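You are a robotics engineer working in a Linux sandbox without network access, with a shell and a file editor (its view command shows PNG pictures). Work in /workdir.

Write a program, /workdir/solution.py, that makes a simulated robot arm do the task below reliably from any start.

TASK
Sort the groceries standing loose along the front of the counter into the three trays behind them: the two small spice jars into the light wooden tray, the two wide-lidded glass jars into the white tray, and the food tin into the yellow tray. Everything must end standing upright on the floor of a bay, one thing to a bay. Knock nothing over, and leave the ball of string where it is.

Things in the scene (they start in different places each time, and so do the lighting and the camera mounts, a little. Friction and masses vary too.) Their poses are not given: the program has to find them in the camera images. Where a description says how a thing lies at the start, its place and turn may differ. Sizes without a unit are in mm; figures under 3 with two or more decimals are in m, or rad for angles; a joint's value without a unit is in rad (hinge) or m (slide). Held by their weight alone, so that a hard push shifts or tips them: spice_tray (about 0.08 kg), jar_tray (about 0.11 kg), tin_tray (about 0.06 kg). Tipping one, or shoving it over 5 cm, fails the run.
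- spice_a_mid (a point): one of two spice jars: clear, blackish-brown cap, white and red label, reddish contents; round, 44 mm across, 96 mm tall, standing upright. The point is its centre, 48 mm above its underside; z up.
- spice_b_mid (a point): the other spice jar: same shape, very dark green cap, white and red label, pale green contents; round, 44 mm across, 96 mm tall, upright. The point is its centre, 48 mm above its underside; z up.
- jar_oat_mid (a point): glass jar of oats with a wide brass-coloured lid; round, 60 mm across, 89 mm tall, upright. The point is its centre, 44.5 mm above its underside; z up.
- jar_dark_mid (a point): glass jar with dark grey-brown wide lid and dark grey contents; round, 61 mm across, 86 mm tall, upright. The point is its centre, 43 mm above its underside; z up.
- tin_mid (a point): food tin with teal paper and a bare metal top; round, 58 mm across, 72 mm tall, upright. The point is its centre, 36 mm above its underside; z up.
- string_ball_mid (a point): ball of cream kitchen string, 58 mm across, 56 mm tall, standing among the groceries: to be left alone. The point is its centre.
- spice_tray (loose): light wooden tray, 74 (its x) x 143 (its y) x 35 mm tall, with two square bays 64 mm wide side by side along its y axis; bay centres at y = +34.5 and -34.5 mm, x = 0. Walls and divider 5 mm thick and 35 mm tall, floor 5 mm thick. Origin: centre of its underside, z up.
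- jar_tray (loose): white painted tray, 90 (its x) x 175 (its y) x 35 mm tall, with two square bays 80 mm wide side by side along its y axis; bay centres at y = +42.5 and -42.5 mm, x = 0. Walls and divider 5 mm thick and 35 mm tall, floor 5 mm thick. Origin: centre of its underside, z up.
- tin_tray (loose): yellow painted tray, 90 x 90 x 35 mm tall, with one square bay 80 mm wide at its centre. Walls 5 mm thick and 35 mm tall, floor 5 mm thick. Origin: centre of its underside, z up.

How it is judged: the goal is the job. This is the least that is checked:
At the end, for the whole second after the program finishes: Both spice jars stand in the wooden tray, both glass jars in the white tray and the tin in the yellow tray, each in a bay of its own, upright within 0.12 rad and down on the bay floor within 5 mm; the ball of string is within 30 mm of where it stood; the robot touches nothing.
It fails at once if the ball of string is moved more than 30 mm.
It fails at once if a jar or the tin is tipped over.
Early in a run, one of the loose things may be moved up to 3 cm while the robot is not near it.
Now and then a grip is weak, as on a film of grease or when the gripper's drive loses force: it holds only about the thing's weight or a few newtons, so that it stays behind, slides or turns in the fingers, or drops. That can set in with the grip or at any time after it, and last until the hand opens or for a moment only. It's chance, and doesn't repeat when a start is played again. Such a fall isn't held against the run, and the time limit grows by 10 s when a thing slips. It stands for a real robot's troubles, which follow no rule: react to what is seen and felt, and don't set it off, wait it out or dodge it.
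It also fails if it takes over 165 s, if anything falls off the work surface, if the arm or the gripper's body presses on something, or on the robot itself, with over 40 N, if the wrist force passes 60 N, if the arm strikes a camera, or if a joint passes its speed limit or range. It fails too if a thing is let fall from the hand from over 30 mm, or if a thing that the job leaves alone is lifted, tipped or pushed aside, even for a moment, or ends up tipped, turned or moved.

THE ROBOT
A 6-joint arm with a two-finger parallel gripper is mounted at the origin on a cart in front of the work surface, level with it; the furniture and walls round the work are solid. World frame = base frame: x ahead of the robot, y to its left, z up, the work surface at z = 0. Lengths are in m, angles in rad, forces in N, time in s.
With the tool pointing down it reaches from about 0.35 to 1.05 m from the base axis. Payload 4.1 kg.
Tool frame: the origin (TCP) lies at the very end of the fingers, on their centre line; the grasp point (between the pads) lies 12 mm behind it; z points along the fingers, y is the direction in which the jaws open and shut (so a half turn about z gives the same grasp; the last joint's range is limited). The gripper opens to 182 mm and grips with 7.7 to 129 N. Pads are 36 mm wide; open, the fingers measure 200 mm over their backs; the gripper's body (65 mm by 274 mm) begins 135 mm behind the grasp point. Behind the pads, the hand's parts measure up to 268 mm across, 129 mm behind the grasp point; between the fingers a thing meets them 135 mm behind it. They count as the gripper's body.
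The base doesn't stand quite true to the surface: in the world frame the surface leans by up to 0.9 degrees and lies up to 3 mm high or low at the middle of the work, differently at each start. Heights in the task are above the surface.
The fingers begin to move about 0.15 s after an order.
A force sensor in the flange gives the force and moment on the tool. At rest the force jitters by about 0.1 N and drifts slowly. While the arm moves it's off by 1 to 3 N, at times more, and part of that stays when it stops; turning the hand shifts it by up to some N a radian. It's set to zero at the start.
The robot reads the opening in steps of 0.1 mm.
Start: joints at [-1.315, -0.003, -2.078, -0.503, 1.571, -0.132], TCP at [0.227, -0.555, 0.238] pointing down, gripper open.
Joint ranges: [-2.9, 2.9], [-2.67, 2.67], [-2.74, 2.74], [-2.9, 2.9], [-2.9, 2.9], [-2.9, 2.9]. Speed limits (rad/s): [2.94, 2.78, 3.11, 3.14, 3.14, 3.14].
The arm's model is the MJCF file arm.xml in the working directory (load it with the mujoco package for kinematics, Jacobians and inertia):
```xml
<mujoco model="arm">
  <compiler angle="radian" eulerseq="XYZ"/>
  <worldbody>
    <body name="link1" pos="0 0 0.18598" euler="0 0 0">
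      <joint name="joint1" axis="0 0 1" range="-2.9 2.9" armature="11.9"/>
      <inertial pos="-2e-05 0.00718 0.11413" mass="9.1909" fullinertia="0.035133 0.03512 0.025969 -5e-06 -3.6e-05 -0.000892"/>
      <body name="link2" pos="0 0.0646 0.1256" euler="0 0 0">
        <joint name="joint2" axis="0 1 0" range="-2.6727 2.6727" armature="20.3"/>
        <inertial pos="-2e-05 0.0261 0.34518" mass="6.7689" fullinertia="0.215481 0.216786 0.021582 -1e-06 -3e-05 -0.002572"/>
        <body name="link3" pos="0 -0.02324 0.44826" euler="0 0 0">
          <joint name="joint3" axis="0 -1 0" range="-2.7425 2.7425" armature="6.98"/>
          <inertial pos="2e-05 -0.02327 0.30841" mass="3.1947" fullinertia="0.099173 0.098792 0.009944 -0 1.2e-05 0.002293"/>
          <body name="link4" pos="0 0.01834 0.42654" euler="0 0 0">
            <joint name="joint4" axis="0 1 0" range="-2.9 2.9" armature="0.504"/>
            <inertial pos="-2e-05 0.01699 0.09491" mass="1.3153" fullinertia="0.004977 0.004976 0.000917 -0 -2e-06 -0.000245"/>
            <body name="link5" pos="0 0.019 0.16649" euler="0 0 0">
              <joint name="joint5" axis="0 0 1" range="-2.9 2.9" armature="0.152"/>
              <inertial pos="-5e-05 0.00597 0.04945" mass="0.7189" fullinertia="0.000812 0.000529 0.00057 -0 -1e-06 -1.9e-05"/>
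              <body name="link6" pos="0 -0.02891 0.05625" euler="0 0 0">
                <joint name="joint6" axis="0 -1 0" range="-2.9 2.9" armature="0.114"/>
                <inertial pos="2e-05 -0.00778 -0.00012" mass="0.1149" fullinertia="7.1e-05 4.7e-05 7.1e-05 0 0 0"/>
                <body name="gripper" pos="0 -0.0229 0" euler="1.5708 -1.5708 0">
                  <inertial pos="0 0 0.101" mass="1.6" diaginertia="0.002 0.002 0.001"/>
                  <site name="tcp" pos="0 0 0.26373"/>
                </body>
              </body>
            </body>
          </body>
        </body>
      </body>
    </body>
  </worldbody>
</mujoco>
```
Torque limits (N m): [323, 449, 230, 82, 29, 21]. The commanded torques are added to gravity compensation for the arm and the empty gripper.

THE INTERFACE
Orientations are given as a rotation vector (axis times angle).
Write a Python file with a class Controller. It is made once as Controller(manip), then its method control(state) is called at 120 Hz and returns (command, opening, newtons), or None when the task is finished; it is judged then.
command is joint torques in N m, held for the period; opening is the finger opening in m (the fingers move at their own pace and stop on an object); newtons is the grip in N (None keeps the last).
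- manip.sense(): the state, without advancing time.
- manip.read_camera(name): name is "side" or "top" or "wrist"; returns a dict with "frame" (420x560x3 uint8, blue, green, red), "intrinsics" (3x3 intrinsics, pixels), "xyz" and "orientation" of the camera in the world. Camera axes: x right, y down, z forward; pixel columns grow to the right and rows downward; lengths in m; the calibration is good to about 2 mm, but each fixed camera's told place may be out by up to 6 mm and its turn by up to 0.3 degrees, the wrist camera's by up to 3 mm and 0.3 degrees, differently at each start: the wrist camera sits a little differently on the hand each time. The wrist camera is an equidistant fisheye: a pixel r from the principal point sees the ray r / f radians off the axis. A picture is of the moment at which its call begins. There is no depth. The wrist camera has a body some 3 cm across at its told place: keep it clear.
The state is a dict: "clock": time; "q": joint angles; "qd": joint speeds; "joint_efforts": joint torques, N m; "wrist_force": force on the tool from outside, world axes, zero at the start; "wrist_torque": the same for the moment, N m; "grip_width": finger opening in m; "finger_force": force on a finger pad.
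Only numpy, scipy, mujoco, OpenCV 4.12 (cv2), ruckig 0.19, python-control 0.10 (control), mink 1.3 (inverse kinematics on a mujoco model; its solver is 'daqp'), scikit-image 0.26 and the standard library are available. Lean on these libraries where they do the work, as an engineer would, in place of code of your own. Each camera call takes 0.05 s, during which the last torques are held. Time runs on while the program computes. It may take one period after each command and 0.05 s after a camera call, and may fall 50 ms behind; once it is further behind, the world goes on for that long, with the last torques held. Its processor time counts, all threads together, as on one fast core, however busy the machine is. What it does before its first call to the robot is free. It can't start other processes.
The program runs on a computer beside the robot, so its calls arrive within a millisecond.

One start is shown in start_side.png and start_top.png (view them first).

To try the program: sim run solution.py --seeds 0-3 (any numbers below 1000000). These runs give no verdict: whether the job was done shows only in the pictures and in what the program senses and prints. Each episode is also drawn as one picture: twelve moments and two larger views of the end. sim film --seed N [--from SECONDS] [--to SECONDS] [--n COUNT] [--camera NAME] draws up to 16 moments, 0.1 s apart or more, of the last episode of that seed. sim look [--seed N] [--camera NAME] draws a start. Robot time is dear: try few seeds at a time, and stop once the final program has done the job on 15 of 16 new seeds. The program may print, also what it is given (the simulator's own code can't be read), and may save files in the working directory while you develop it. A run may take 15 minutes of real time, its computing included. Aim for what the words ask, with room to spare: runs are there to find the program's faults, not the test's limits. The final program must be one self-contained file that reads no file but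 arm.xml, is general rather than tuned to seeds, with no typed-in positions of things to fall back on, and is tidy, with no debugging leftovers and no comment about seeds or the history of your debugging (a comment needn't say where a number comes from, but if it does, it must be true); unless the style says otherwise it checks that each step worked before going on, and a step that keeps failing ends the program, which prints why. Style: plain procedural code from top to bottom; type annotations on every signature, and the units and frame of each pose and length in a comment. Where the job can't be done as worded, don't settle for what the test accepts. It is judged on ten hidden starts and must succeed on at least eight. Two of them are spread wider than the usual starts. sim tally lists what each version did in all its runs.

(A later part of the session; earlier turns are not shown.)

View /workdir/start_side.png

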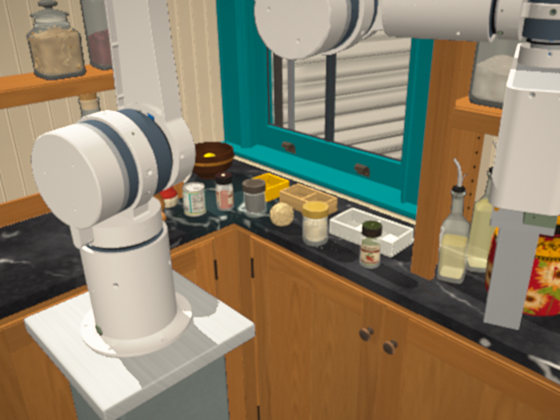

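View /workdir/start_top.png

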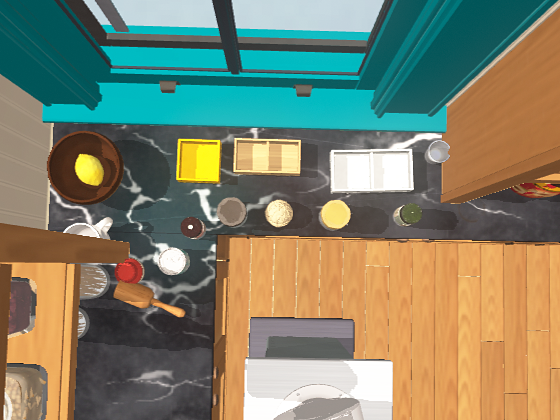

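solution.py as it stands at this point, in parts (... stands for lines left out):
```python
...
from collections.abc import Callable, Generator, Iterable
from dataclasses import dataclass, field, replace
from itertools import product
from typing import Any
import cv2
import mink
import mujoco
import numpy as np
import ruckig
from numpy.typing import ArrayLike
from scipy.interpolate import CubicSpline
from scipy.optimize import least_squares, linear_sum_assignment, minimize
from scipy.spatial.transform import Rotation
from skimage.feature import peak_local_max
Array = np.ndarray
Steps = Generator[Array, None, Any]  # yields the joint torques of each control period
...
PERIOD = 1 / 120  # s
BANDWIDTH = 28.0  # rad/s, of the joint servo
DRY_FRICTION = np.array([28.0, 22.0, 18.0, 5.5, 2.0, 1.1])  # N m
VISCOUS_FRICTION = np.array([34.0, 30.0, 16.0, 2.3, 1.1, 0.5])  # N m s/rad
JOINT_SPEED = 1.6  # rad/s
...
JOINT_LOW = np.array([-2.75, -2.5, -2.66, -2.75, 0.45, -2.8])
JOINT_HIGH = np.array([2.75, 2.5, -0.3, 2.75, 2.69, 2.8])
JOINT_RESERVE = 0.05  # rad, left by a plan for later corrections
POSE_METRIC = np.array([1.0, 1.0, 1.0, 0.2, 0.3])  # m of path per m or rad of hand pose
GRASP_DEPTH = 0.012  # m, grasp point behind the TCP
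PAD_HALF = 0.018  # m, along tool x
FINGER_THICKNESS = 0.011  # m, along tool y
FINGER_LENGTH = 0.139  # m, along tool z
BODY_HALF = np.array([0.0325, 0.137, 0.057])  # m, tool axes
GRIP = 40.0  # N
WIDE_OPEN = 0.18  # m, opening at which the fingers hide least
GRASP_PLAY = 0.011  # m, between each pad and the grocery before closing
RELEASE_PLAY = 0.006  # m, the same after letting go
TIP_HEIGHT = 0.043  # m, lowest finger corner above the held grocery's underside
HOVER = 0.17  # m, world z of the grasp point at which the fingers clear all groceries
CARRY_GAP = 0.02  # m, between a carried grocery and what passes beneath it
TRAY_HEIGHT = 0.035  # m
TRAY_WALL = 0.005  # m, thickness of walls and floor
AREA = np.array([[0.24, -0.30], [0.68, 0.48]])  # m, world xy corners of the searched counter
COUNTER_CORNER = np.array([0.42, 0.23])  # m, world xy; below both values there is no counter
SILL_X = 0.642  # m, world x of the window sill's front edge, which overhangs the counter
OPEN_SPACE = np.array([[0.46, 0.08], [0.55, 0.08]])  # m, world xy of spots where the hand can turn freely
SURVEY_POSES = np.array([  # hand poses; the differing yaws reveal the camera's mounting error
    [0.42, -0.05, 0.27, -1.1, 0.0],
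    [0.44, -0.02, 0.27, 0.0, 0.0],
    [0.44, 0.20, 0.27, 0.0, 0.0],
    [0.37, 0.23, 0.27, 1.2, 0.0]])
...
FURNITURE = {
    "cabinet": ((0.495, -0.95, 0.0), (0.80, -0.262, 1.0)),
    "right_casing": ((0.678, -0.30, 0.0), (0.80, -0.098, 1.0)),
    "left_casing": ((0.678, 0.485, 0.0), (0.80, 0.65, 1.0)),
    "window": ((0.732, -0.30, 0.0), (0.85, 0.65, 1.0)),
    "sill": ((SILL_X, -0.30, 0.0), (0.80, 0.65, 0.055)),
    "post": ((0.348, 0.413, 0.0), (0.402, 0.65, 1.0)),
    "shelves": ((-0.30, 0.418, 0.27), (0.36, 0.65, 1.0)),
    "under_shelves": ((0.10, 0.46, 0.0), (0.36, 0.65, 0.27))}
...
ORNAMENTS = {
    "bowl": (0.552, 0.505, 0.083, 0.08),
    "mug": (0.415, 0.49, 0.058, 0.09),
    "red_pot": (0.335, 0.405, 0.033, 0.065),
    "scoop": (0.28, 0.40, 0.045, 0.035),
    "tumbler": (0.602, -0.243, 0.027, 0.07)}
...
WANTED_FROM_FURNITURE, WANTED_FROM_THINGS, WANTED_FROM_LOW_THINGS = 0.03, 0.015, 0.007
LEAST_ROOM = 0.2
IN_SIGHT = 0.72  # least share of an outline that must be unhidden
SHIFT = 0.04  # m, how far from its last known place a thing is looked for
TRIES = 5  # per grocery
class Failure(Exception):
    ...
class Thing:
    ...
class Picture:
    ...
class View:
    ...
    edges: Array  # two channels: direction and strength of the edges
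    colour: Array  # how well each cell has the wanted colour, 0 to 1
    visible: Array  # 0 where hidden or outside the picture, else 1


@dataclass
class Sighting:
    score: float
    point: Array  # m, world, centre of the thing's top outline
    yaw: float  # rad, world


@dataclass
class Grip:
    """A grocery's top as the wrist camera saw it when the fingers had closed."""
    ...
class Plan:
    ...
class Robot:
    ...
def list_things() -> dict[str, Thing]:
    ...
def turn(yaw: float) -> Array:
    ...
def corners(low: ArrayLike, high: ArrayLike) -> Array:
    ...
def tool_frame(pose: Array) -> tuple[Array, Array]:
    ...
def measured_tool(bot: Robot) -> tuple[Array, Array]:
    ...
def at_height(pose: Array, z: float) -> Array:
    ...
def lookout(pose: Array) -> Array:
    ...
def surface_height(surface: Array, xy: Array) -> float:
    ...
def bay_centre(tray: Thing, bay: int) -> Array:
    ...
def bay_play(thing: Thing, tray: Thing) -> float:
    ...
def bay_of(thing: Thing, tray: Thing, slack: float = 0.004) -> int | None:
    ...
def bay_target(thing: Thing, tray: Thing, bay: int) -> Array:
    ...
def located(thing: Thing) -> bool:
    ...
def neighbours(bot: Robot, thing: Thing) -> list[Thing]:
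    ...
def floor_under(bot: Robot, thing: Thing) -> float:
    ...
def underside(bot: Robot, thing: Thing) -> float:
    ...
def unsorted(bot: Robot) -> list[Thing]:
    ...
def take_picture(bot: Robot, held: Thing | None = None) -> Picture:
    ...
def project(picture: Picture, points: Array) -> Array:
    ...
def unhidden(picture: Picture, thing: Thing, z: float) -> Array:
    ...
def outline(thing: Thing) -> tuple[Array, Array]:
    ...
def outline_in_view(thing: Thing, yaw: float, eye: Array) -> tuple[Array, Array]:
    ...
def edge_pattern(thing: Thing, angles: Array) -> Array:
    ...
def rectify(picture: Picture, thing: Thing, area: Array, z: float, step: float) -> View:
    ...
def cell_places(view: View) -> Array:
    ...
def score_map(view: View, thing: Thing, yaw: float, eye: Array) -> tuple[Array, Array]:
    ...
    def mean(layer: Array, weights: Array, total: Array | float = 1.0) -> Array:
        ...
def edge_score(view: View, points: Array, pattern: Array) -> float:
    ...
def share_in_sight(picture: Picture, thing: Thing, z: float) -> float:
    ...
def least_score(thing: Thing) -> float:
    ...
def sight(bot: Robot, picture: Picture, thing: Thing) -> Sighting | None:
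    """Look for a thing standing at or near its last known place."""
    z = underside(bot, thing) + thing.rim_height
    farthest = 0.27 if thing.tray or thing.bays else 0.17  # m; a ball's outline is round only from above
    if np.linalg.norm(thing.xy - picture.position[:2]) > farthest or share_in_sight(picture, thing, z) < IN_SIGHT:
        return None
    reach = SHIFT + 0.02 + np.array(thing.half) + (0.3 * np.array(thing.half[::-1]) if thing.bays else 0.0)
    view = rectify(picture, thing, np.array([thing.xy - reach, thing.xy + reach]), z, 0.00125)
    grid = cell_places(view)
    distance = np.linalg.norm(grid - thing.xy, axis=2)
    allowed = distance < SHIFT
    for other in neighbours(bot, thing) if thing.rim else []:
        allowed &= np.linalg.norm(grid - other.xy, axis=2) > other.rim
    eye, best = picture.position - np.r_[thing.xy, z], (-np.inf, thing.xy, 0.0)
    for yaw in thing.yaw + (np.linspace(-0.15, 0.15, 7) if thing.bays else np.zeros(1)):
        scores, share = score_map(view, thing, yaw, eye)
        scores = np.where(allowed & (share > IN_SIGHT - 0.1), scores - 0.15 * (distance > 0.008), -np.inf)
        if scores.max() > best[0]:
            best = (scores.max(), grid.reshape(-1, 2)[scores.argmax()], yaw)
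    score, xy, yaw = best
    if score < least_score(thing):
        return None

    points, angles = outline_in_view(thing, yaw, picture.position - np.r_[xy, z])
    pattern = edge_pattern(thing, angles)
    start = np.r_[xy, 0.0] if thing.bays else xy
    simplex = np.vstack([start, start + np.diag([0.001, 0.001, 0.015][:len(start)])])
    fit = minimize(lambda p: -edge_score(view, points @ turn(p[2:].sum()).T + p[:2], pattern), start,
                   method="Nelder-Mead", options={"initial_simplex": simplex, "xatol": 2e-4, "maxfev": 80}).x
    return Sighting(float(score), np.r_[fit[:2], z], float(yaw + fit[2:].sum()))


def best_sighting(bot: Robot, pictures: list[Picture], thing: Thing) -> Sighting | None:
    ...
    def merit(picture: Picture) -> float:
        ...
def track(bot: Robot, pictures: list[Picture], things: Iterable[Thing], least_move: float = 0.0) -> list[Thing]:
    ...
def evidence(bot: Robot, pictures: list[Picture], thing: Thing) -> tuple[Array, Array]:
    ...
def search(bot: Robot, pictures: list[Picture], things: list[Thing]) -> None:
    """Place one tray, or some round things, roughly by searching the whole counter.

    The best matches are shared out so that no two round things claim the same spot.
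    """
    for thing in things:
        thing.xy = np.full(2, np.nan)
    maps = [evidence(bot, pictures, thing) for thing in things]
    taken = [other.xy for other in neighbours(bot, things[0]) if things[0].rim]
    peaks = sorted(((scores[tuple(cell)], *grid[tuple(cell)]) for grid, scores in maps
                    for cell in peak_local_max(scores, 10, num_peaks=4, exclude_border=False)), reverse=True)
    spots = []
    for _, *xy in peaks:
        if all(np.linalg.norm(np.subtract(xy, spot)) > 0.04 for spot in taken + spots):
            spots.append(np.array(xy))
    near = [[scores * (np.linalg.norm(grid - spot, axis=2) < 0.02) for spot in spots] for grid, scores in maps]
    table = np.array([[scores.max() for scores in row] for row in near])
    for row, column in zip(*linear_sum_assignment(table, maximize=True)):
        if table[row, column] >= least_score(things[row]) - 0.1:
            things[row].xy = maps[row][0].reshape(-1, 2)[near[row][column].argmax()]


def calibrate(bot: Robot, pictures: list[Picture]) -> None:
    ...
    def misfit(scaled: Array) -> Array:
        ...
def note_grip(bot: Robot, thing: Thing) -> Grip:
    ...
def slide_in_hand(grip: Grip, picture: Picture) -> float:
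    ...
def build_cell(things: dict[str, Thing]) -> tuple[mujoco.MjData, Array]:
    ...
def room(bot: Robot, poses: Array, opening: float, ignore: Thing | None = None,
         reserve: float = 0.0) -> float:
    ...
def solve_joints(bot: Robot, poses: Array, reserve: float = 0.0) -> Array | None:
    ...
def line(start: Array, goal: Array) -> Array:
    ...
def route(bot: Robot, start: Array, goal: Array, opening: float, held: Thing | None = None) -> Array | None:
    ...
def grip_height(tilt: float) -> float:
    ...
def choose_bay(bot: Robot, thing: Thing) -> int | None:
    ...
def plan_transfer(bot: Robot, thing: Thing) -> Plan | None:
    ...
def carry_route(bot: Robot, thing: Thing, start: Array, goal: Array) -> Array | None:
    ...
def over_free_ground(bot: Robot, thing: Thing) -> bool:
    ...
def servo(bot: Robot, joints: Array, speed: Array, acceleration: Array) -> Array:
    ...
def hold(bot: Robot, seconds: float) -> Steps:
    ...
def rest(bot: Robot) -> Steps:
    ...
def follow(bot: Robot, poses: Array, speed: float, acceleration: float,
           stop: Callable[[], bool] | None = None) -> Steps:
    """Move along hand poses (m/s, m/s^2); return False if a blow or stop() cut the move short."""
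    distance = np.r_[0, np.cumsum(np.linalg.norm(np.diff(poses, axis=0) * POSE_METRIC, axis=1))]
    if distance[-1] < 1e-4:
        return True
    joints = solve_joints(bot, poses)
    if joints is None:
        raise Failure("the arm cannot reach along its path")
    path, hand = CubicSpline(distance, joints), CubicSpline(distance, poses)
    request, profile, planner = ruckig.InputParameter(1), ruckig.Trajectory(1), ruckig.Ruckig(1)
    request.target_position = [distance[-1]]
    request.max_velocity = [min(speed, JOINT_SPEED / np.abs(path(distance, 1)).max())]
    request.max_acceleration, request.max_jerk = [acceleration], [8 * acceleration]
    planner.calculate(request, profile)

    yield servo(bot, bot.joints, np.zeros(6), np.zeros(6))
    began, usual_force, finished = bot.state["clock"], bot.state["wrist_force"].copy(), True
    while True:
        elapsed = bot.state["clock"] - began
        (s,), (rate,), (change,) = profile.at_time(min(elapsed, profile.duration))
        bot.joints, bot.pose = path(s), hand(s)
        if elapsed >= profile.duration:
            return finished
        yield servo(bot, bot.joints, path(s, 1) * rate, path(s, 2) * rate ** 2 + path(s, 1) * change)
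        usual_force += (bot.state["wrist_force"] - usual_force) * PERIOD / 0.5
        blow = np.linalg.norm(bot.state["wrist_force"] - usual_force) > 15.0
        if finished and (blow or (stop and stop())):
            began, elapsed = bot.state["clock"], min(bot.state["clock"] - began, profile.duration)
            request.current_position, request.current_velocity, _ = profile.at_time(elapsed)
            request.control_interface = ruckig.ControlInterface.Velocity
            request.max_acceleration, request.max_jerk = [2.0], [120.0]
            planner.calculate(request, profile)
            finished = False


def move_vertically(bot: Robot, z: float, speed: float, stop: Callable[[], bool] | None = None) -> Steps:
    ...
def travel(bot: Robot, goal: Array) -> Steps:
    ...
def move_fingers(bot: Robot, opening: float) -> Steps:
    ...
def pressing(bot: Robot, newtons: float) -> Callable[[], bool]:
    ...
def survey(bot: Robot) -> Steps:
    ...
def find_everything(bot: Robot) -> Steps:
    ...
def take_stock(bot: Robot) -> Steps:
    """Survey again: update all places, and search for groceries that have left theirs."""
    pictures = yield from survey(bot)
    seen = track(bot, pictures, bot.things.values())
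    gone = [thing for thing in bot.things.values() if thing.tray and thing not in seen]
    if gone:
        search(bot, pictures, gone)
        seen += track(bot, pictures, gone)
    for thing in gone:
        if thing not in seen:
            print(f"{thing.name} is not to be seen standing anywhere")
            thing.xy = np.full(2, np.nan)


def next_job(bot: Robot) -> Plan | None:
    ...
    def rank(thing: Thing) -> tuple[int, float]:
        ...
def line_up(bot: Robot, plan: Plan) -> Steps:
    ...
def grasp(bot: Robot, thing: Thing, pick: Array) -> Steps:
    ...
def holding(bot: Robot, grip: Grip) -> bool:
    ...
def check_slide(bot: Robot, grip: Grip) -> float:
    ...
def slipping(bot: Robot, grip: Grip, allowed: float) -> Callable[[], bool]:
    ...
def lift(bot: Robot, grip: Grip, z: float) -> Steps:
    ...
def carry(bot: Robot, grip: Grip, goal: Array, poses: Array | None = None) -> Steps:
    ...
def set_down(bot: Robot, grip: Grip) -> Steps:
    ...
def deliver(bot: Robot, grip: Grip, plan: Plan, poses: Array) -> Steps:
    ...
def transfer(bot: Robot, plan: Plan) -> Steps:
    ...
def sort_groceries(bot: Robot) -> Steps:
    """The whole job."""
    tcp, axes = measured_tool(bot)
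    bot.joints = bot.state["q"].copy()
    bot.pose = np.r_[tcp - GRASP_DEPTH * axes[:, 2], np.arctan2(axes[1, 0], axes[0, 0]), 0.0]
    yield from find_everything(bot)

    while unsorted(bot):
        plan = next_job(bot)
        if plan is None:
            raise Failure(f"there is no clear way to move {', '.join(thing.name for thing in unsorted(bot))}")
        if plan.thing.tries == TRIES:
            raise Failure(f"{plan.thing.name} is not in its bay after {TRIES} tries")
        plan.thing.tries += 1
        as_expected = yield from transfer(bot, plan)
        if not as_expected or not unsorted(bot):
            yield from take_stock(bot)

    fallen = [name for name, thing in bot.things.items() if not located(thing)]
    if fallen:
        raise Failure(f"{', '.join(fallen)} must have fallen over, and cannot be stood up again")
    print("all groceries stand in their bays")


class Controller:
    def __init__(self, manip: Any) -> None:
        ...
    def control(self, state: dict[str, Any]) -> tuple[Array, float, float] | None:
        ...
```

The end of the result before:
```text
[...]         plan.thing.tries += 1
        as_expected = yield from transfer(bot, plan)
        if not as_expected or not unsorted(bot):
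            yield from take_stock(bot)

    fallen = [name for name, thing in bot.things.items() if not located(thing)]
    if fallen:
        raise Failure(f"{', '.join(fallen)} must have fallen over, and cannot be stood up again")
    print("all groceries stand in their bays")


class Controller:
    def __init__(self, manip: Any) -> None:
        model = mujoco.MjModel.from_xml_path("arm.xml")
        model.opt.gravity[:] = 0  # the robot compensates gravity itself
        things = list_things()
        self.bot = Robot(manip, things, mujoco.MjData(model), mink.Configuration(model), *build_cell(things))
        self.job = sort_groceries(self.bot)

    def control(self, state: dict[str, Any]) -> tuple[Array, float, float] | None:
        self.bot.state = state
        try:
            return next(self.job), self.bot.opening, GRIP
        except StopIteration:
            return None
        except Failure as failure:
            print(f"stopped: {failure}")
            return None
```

```bash
cd /workdir; python - <<'E'
s=open('solution.py').read()
def rep(a,b):
    global s
    assert a in s,a
    s=s.replace(a,b)
rep("    score: float\n    point","    point")
rep("Sighting(float(score), np.r_","Sighting(np.r_")
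rep('''    """Survey again: update all places, and search for groceries that have left theirs."""''','''    """Survey again: update all places, search for groceries that have left theirs, return the things seen."""''')
rep('''            thing.xy = np.full(2, np.nan)


def next_job''','''            thing.xy = np.full(2, np.nan)
    return seen


def next_job''')
rep('''    yield from find_everything(bot)

''','''    yield from find_everything(bot)
    seen = yield from take_stock(bot)  # something may have been moved meanwhile

''')
rep('''            yield from take_stock(bot)

    fallen = [name for name, thing in bot.things.items() if not located(thing)]
    if fallen:
        raise Failure(f"{', '.join(fallen)} must have fallen over, and cannot be stood up again")
    print("all groceries stand in their bays")''','''            seen = yield from take_stock(bot)

    missing = [name for name, thing in bot.things.items() if thing.rim and thing not in seen]
    if missing:
        raise Failure(f"not seen standing in place at the end: {', '.join(missing)}")
    print("all groceries stand in their bays, and the ball of string is still there")''')
rep('''    """Move along hand poses (m/s, m/s^2); return False if a blow or stop() cut the move short."""''','''    """Move along hand poses; return False if a blow or stop() cut the move short.

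    Speed (m/s) and acceleration (m/s^2) are limits along the path.
    """''')
open('solution.py','w').write(s)
E
sed -n 338,600p solution.py; python -m pyflakes solution.py 2>/dev/null; awk 'length>120' solution.py
```

```bash
cd /workdir; sim run solution.py --seeds 100-107
```

```text
    mask = np.ones(picture.frame.shape[:2], np.uint8)
    for solid in [box @ picture.tool.T + picture.tcp for box in boxes] + (picture.solids if thing.bays else []):
        cv2.fillConvexPoly(mask, cv2.convexHull(project(picture, solid).round().astype(np.int32)), 0)
    mask[int(0.7 * len(mask)):] = 0  # the rest of the gripper's body
    return cv2.erode(mask, np.ones((5, 5), np.uint8))


def outline(thing: Thing) -> tuple[Array, Array]:
    """Points (m, own frame) on the edges of a thing's top, and their normals' angles (rad).

    A tray's normals point at its bright rim.
    """
    if not thing.bays:
        angles = np.linspace(0, 2 * np.pi, 180, endpoint=False)
        return thing.rim * np.c_[np.cos(angles), np.sin(angles)], angles
    inner = thing.half[0] - TRAY_WALL
    rectangles = [(0.0, thing.half, np.pi)] + [(y, (inner, inner), 0.0) for y in thing.bays]
    points, angles = [], []
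    for y, half, flip in rectangles:
        for side in range(4):
            across, along = half[side % 2], half[1 - side % 2]
            steps = np.arange(0.002 - along, along - 0.001, 0.001)
            points.append(np.c_[np.full(len(steps), across), steps] @ turn(side * np.pi / 2).T + (0.0, y))
            angles.append(np.full(len(steps), side * np.pi / 2 + flip))
    return np.vstack(points), np.concatenate(angles)


def outline_in_view(thing: Thing, yaw: float, eye: Array) -> tuple[Array, Array]:
    """The outline at yaw (rad), with the part of the skirt's lower edge that shows from eye.

    Eye and points are in m, in world axes, from the centre of the top; the points lie in its plane.
    """
    points, angles = outline(thing)
    outer = np.any(np.abs(points) > np.subtract(thing.half, 1e-6), axis=1) if thing.bays else True
    points, angles = points @ turn(yaw).T, angles + yaw
    outward = np.c_[np.cos(angles), np.sin(angles)] * (-1 if thing.bays else 1)
    offset = (eye[:2] - points) * thing.skirt / (eye[2] + thing.skirt)
    shows = outer & ((offset * outward).sum(axis=1) > 0.002)
    return np.vstack([points, (points + offset)[shows]]), np.r_[angles, angles[shows]]


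def edge_pattern(thing: Thing, angles: Array) -> Array:
    """What View.edges holds on an ideal edge whose normal has the given world angles (rad)."""
    angles = angles if thing.bays else 2 * angles
    return np.c_[np.cos(angles), np.sin(angles)]


def rectify(picture: Picture, thing: Thing, area: Array, z: float, step: float) -> View:
    """Redraw the area (world xy corners, m) at world height z (m), with step m per cell."""
    x, y = np.meshgrid(*(np.arange(low, high, step) for low, high in area.T), indexing="ij")
    pixels = project(picture, np.dstack([x, y, np.full_like(x, z)])).astype(np.float32)
    image = cv2.remap(picture.frame, pixels, None, cv2.INTER_LINEAR, borderMode=cv2.BORDER_REPLICATE)
    image = cv2.GaussianBlur(image.astype(np.float32), (0, 0), 0.8)
    visible = cv2.remap(unhidden(picture, thing, z), pixels, None, cv2.INTER_NEAREST).astype(np.float32)

    colour = visible.copy()
    blue, green, red = cv2.split(np.log(image + 4))
    for value, (low, high), blur in zip((red - green, green - blue, image.max(axis=2)),
                                        thing.colour, (0.04, 0.04, 20.0)):
        colour *= np.clip(np.minimum(value - low, high - value) / blur + 0.5, 0, 1)

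    shade = np.sqrt(image + 4) / 4
    gx, gy = cv2.Sobel(shade, -1, 0, 1) / 8, cv2.Sobel(shade, -1, 1, 0) / 8
    if thing.bays:  # a tray's rim is brighter than both its sides
        edges = np.dstack([gx.mean(axis=2), gy.mean(axis=2)])
        edges /= np.linalg.norm(edges, axis=2, keepdims=True) + 0.025
        edges[x > SILL_X - 0.003] = 0
    else:  # a lid may be lighter or darker than its background, so the angle is doubled
        edges = np.dstack([(gx * gx - gy * gy).sum(axis=2), (2 * gx * gy).sum(axis=2)])
        power = (gx * gx + gy * gy).sum(axis=2, keepdims=True)
        edges /= power + 0.025 * np.sqrt(power) + 1e-4
    return View(area[0], step, edges * visible[..., None], colour, visible)


def cell_places(view: View) -> Array:
    """World xy (m) of every cell of a view."""
    return view.corner + np.dstack(np.indices(view.visible.shape)) * view.step


def score_map(view: View, thing: Thing, yaw: float, eye: Array) -> tuple[Array, Array]:
    """For a thing centred on each cell: its match score, and the share of its outline in sight.

    Its yaw is in rad; eye is the camera's place from its top, in m and world axes.
    """
    points, angles = outline_in_view(thing, yaw, eye)
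    reach = int((np.abs(points).max() + 0.01) / view.step)
    cells = tuple((points / view.step).round().astype(int).T + reach)
    kernel = np.zeros((2 * reach + 1, 2 * reach + 1, 3), np.float32)
    np.add.at(kernel, cells, np.c_[edge_pattern(thing, angles), np.ones(len(angles))] / len(angles))
    top, whole = np.zeros((2, *kernel.shape[:2]), np.uint8)
    for shape, count in ((top, len(outline(thing)[0])), (whole, len(points))):
        cv2.fillConvexPoly(shape, cv2.convexHull(np.c_[cells[1], cells[0]][:count].astype(np.int32)), 1)
    beyond = cv2.distanceTransform(1 - whole, cv2.DIST_L2, 3) * view.step
    inside = cv2.distanceTransform(top, cv2.DIST_L2, 3) * view.step > 0.003
    around = (beyond > 0.0015) & (beyond < 0.008)

    def mean(layer: Array, weights: Array, total: Array | float = 1.0) -> Array:
        summed = cv2.filter2D(layer, -1, weights.astype(np.float32), borderType=cv2.BORDER_CONSTANT)
        return summed / np.maximum(total, 0.3)

    share = mean(view.visible, kernel[..., 2])
    edges = mean(view.edges[..., 0], kernel[..., 0], share) + mean(view.edges[..., 1], kernel[..., 1], share)
    within, without = (mean(view.colour, zone / zone.sum(), mean(view.visible, zone / zone.sum()))
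                       for zone in (inside, around))
    return edges + within - 0.5 * without, share


def edge_score(view: View, points: Array, pattern: Array) -> float:
    """How well the view's edges at world xy points (m) agree with the pattern."""
    cells = ((points - view.corner) / view.step)[None, :, ::-1].astype(np.float32)
    return float((cv2.remap(view.edges, cells, None, cv2.INTER_CUBIC)[0] * pattern).sum(axis=1).mean())


def share_in_sight(picture: Picture, thing: Thing, z: float) -> float:
    """How much of a thing's outline, at its last known place and world height z (m), is in sight."""
    rim = outline(thing)[0][::4] @ turn(thing.yaw).T + thing.xy
    pixels = project(picture, np.c_[rim, np.full(len(rim), z)])[None].astype(np.float32)
    return float(cv2.remap(unhidden(picture, thing, z), pixels, None, cv2.INTER_NEAREST).mean())


def least_score(thing: Thing) -> float:
    """The match score (edges plus colour, each up to 1) that counts as seeing the thing."""
    if thing.bays:
        return 0.9
    return 1.0 if thing.rim < 0.025 else 1.25


def sight(bot: Robot, picture: Picture, thing: Thing) -> Sighting | None:
    """Look for a thing standing at or near its last known place."""
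    z = underside(bot, thing) + thing.rim_height
    farthest = 0.27 if thing.tray or thing.bays else 0.17  # m; a ball's outline is round only from above
    if np.linalg.norm(thing.xy - picture.position[:2]) > farthest or share_in_sight(picture, thing, z) < IN_SIGHT:
        return None
    reach = SHIFT + 0.02 + np.array(thing.half) + (0.3 * np.array(thing.half[::-1]) if thing.bays else 0.0)
    view = rectify(picture, thing, np.array([thing.xy - reach, thing.xy + reach]), z, 0.00125)
    grid = cell_places(view)
    distance = np.linalg.norm(grid - thing.xy, axis=2)
    allowed = distance < SHIFT
    for other in neighbours(bot, thing) if thing.rim else []:
        allowed &= np.linalg.norm(grid - other.xy, axis=2) > other.rim
    eye, best = picture.position - np.r_[thing.xy, z], (-np.inf, thing.xy, 0.0)
    for yaw in thing.yaw + (np.linspace(-0.15, 0.15, 7) if thing.bays else np.zeros(1)):
        scores, share = score_map(view, thing, yaw, eye)
        scores = np.where(allowed & (share > IN_SIGHT - 0.1), scores - 0.15 * (distance > 0.008), -np.inf)
        if scores.max() > best[0]:
            best = (scores.max(), grid.reshape(-1, 2)[scores.argmax()], yaw)
    score, xy, yaw = best
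    if score < least_score(thing):
        return None

    points, angles = outline_in_view(thing, yaw, picture.position - np.r_[xy, z])
    pattern = edge_pattern(thing, angles)
    start = np.r_[xy, 0.0] if thing.bays else xy
    simplex = np.vstack([start, start + np.diag([0.001, 0.001, 0.015][:len(start)])])
    fit = minimize(lambda p: -edge_score(view, points @ turn(p[2:].sum()).T + p[:2], pattern), start,
                   method="Nelder-Mead", options={"initial_simplex": simplex, "xatol": 2e-4, "maxfev": 80}).x
    return Sighting(np.r_[fit[:2], z], float(yaw + fit[2:].sum()))


def best_sighting(bot: Robot, pictures: list[Picture], thing: Thing) -> Sighting | None:
    """Look for a thing in the pictures, first in those that show it nearest and least hidden."""
    if not located(thing):
        return None
    z = underside(bot, thing) + thing.rim_height

    def merit(picture: Picture) -> float:
        return share_in_sight(picture, thing, z) - 1.5 * np.linalg.norm(picture.position[:2] - thing.xy)

    sightings = (sight(bot, picture, thing) for picture in sorted(pictures, key=merit, reverse=True)[:6])
    return next(filter(None, sightings), None)


def track(bot: Robot, pictures: list[Picture], things: Iterable[Thing], least_move: float = 0.0) -> list[Thing]:
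    """Update the places of the things that have moved by least_move (m); return all those seen."""
    seen = []
    for thing in things:
        found = best_sighting(bot, pictures, thing)
        if found:
            seen.append(thing)
            if np.linalg.norm(found.point[:2] - thing.xy) >= least_move:
                thing.xy, thing.yaw = found.point[:2], found.yaw
    return seen


def evidence(bot: Robot, pictures: list[Picture], thing: Thing) -> tuple[Array, Array]:
    """World xy (m) of cells over the whole counter, and the thing's score there in the pictures."""
    scores, shown = [], []
    for picture in pictures:
        view = rectify(picture, thing, AREA, bot.surface[0] + thing.rim_height, 0.0025 if thing.bays else 0.002)
        tried = [score_map(view, thing, yaw, np.array([0.0, 0.0, 1.0]))
                 for yaw in ((-0.2, -0.1, 0.0, 0.1, 0.2) if thing.bays else (0.0,))]
        scores.append(cv2.dilate(np.max([score for score, _ in tried], axis=0), np.ones((5, 5), np.uint8)))
        shown.append(tried[0][1] > IN_SIGHT)
    scores, grid = np.array(scores) * shown, cell_places(view)
    scores = (scores.max(axis=0) + scores.sum(axis=0) / np.maximum(np.sum(shown, axis=0), 1)) / 2
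    scores[np.all(grid < COUNTER_CORNER, axis=2)] = 0
    for x, y, radius, _ in ORNAMENTS.values():
        scores[np.linalg.norm(grid - (x, y), axis=2) < radius] = 0
    return grid, scores


def search(bot: Robot, pictures: list[Picture], things: list[Thing]) -> None:
    """Place one tray, or some round things, roughly by searching the whole counter.

    The best matches are shared out so that no two round things claim the same spot.
    """
    for thing in things:
        thing.xy = np.full(2, np.nan)
    maps = [evidence(bot, pictures, thing) for thing in things]
    taken = [other.xy for other in neighbours(bot, things[0]) if things[0].rim]
    peaks = sorted(((scores[tuple(cell)], *grid[tuple(cell)]) for grid, scores in maps
                    for cell in peak_local_max(scores, 10, num_peaks=4, exclude_border=False)), reverse=True)
    spots = []
    for _, *xy in peaks:
        if all(np.linalg.norm(np.subtract(xy, spot)) > 0.04 for spot in taken + spots):
            spots.append(np.array(xy))
    near = [[scores * (np.linalg.norm(grid - spot, axis=2) < 0.02) for spot in spots] for grid, scores in maps]
    table = np.array([[scores.max() for scores in row] for row in near])
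    for row, column in zip(*linear_sum_assignment(table, maximize=True)):
        if table[row, column] >= least_score(things[row]) - 0.1:
            things[row].xy = maps[row][0].reshape(-1, 2)[near[row][column].argmax()]


def calibrate(bot: Robot, pictures: list[Picture]) -> None:
    """Fit the counter's plane, the camera's mounting error and all places to the sightings."""
    things = list(bot.things.values())
    rays = []  # thing's index, picture, sighting in camera axes (m)
    for picture in pictures:
        for index, thing in enumerate(things):
            found = sight(bot, picture, thing)
            if found:
                thing.xy, thing.yaw = found.point[:2], found.yaw
                if thing.tray or thing.bays:
                    rays.append((index, picture, (found.point - picture.position) @ picture.rotation))
    heights = [floor_under(bot, thing) + thing.rim_height for thing in things]
    places = np.array([thing.xy for thing in things])
    spread = np.r_[0.003, 0.01, 0.01, [0.002] * 3, [0.003] * 3, np.full(places.size, 0.05)]  # m and rad

    def misfit(scaled: Array) -> Array:
        surface, shift, twist, moves = np.split(scaled * spread, [3, 6, 9])
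        xy, twist = places + moves.reshape(-1, 2), Rotation.from_rotvec(twist).as_matrix()
        misses = []
        for index, picture, local in rays:
            origin, ray = picture.position + picture.rotation @ shift, picture.rotation @ twist @ local
            z = surface_height(surface, xy[index]) + heights[index]
            misses.append(origin[:2] + ray[:2] * (z - origin[2]) / ray[2] - xy[index])
        return np.r_[np.ravel(misses) / 0.001, 0.5 * scaled]

    fit = least_squares(misfit, np.zeros(len(spread)), loss="cauchy", ftol=1e-4, max_nfev=40).x * spread
    bot.surface, bot.mount = fit[:3], fit[3:9]
    for thing, xy in zip(things, places + fit[9:].reshape(-1, 2)):
        thing.xy = xy


def note_grip(bot: Robot, thing: Thing) -> Grip:
    """Record how the top of the grocery that has just been grasped looks."""
    picture = take_picture(bot)
    top = np.r_[bot.pose[:2], underside(bot, thing) + thing.rim_height]
    view = rectify(picture, thing, top[:2] + np.array([[-0.05], [0.05]]), top[2], 0.001)
    grid = cell_places(view)
    lid = np.linalg.norm(grid - top[:2], axis=2) < thing.rim + 0.003
    return Grip(thing, picture, top, grid[lid], view.edges[lid], bot.state["clock"])
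```

```text
seed 100: ran (87.33 s, 8.28 s of it while the program computed)
  peaks (forces smoothed over 0.04 s; joint_speed as a share of its limit): {'wrist_N': 9.15, 'joint_speed': 0.51}
  printed:
    jar_oat has slipped or met something on the way
    jar_oat has slipped or met something on the way
    all groceries stand in their bays, and the ball of string is still there
seed 101: ran (84.78 s, 8.01 s of it while the program computed)
  peaks (forces smoothed over 0.04 s; joint_speed as a share of its limit): {'wrist_N': 9.9, 'joint_speed': 0.51}
  printed:
    all groceries stand in their bays, and the ball of string is still there
seed 102: ran (82.82 s, 7.84 s of it while the program computed)
  peaks (forces smoothed over 0.04 s; joint_speed as a share of its limit): {'wrist_N': 9.12, 'joint_speed': 0.51}
  printed:
    all groceries stand in their bays, and the ball of string is still there
seed 103: ran (87.18 s, 8.57 s of it while the program computed)
  peaks (forces smoothed over 0.04 s; joint_speed as a share of its limit): {'wrist_N': 9.93, 'joint_speed': 0.51}
  printed:
    all groceries stand in their bays, and the ball of string is still there
seed 104: ran (85.7 s, 7.66 s of it while the program computed)
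  peaks (forces smoothed over 0.04 s; joint_speed as a share of its limit): {'wrist_N': 9.55, 'joint_speed': 0.51}
  printed:
    tin is slipping as it is lifted
    all groceries stand in their bays, and the ball of string is still there
seed 105: ran (84.67 s, 7.75 s of it while the program computed)
  peaks (forces smoothed over 0.04 s; joint_speed as a share of its limit): {'wrist_N': 9.04, 'joint_speed': 0.51}
  printed:
    all groceries stand in their bays, and the ball of string is still there
seed 106: ran (86.88 s, 8.18 s of it while the program computed)
  peaks (forces smoothed over 0.04 s; joint_speed as a share of its limit): {'wrist_N': 9.41, 'joint_speed': 0.51}
  printed:
    the fingers did not close firmly on spice_b
    all groceries stand in their bays, and the ball of string is still there
seed 107: ran (90.7 s, 7.79 s of it while the program computed)
  peaks (forces smoothed over 0.04 s; joint_speed as a share of its limit): {'wrist_N': 7.7, 'joint_speed': 0.51}
  printed:
    the fingers did not close firmly on spice_a
    the fingers did not close firmly on jar_dark
    all groceries stand in their bays, and the ball of string is still there
seed 100 drawn, picture: /workdir/pics/film_61_100.png
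seed 101 drawn, picture: /workdir/pics/film_61_101.png
seed 102 drawn, picture: /workdir/pics/film_61_102.png
seed 103 drawn, picture: /workdir/pics/film_61_103.png
seed 104 drawn, picture: /workdir/pics/film_61_104.png
seed 105 drawn, picture: /workdir/pics/film_61_105.png
seed 106 drawn, picture: /workdir/pics/film_61_106.png
seed 107 drawn, picture: /workdir/pics/film_61_107.png
8 run
```

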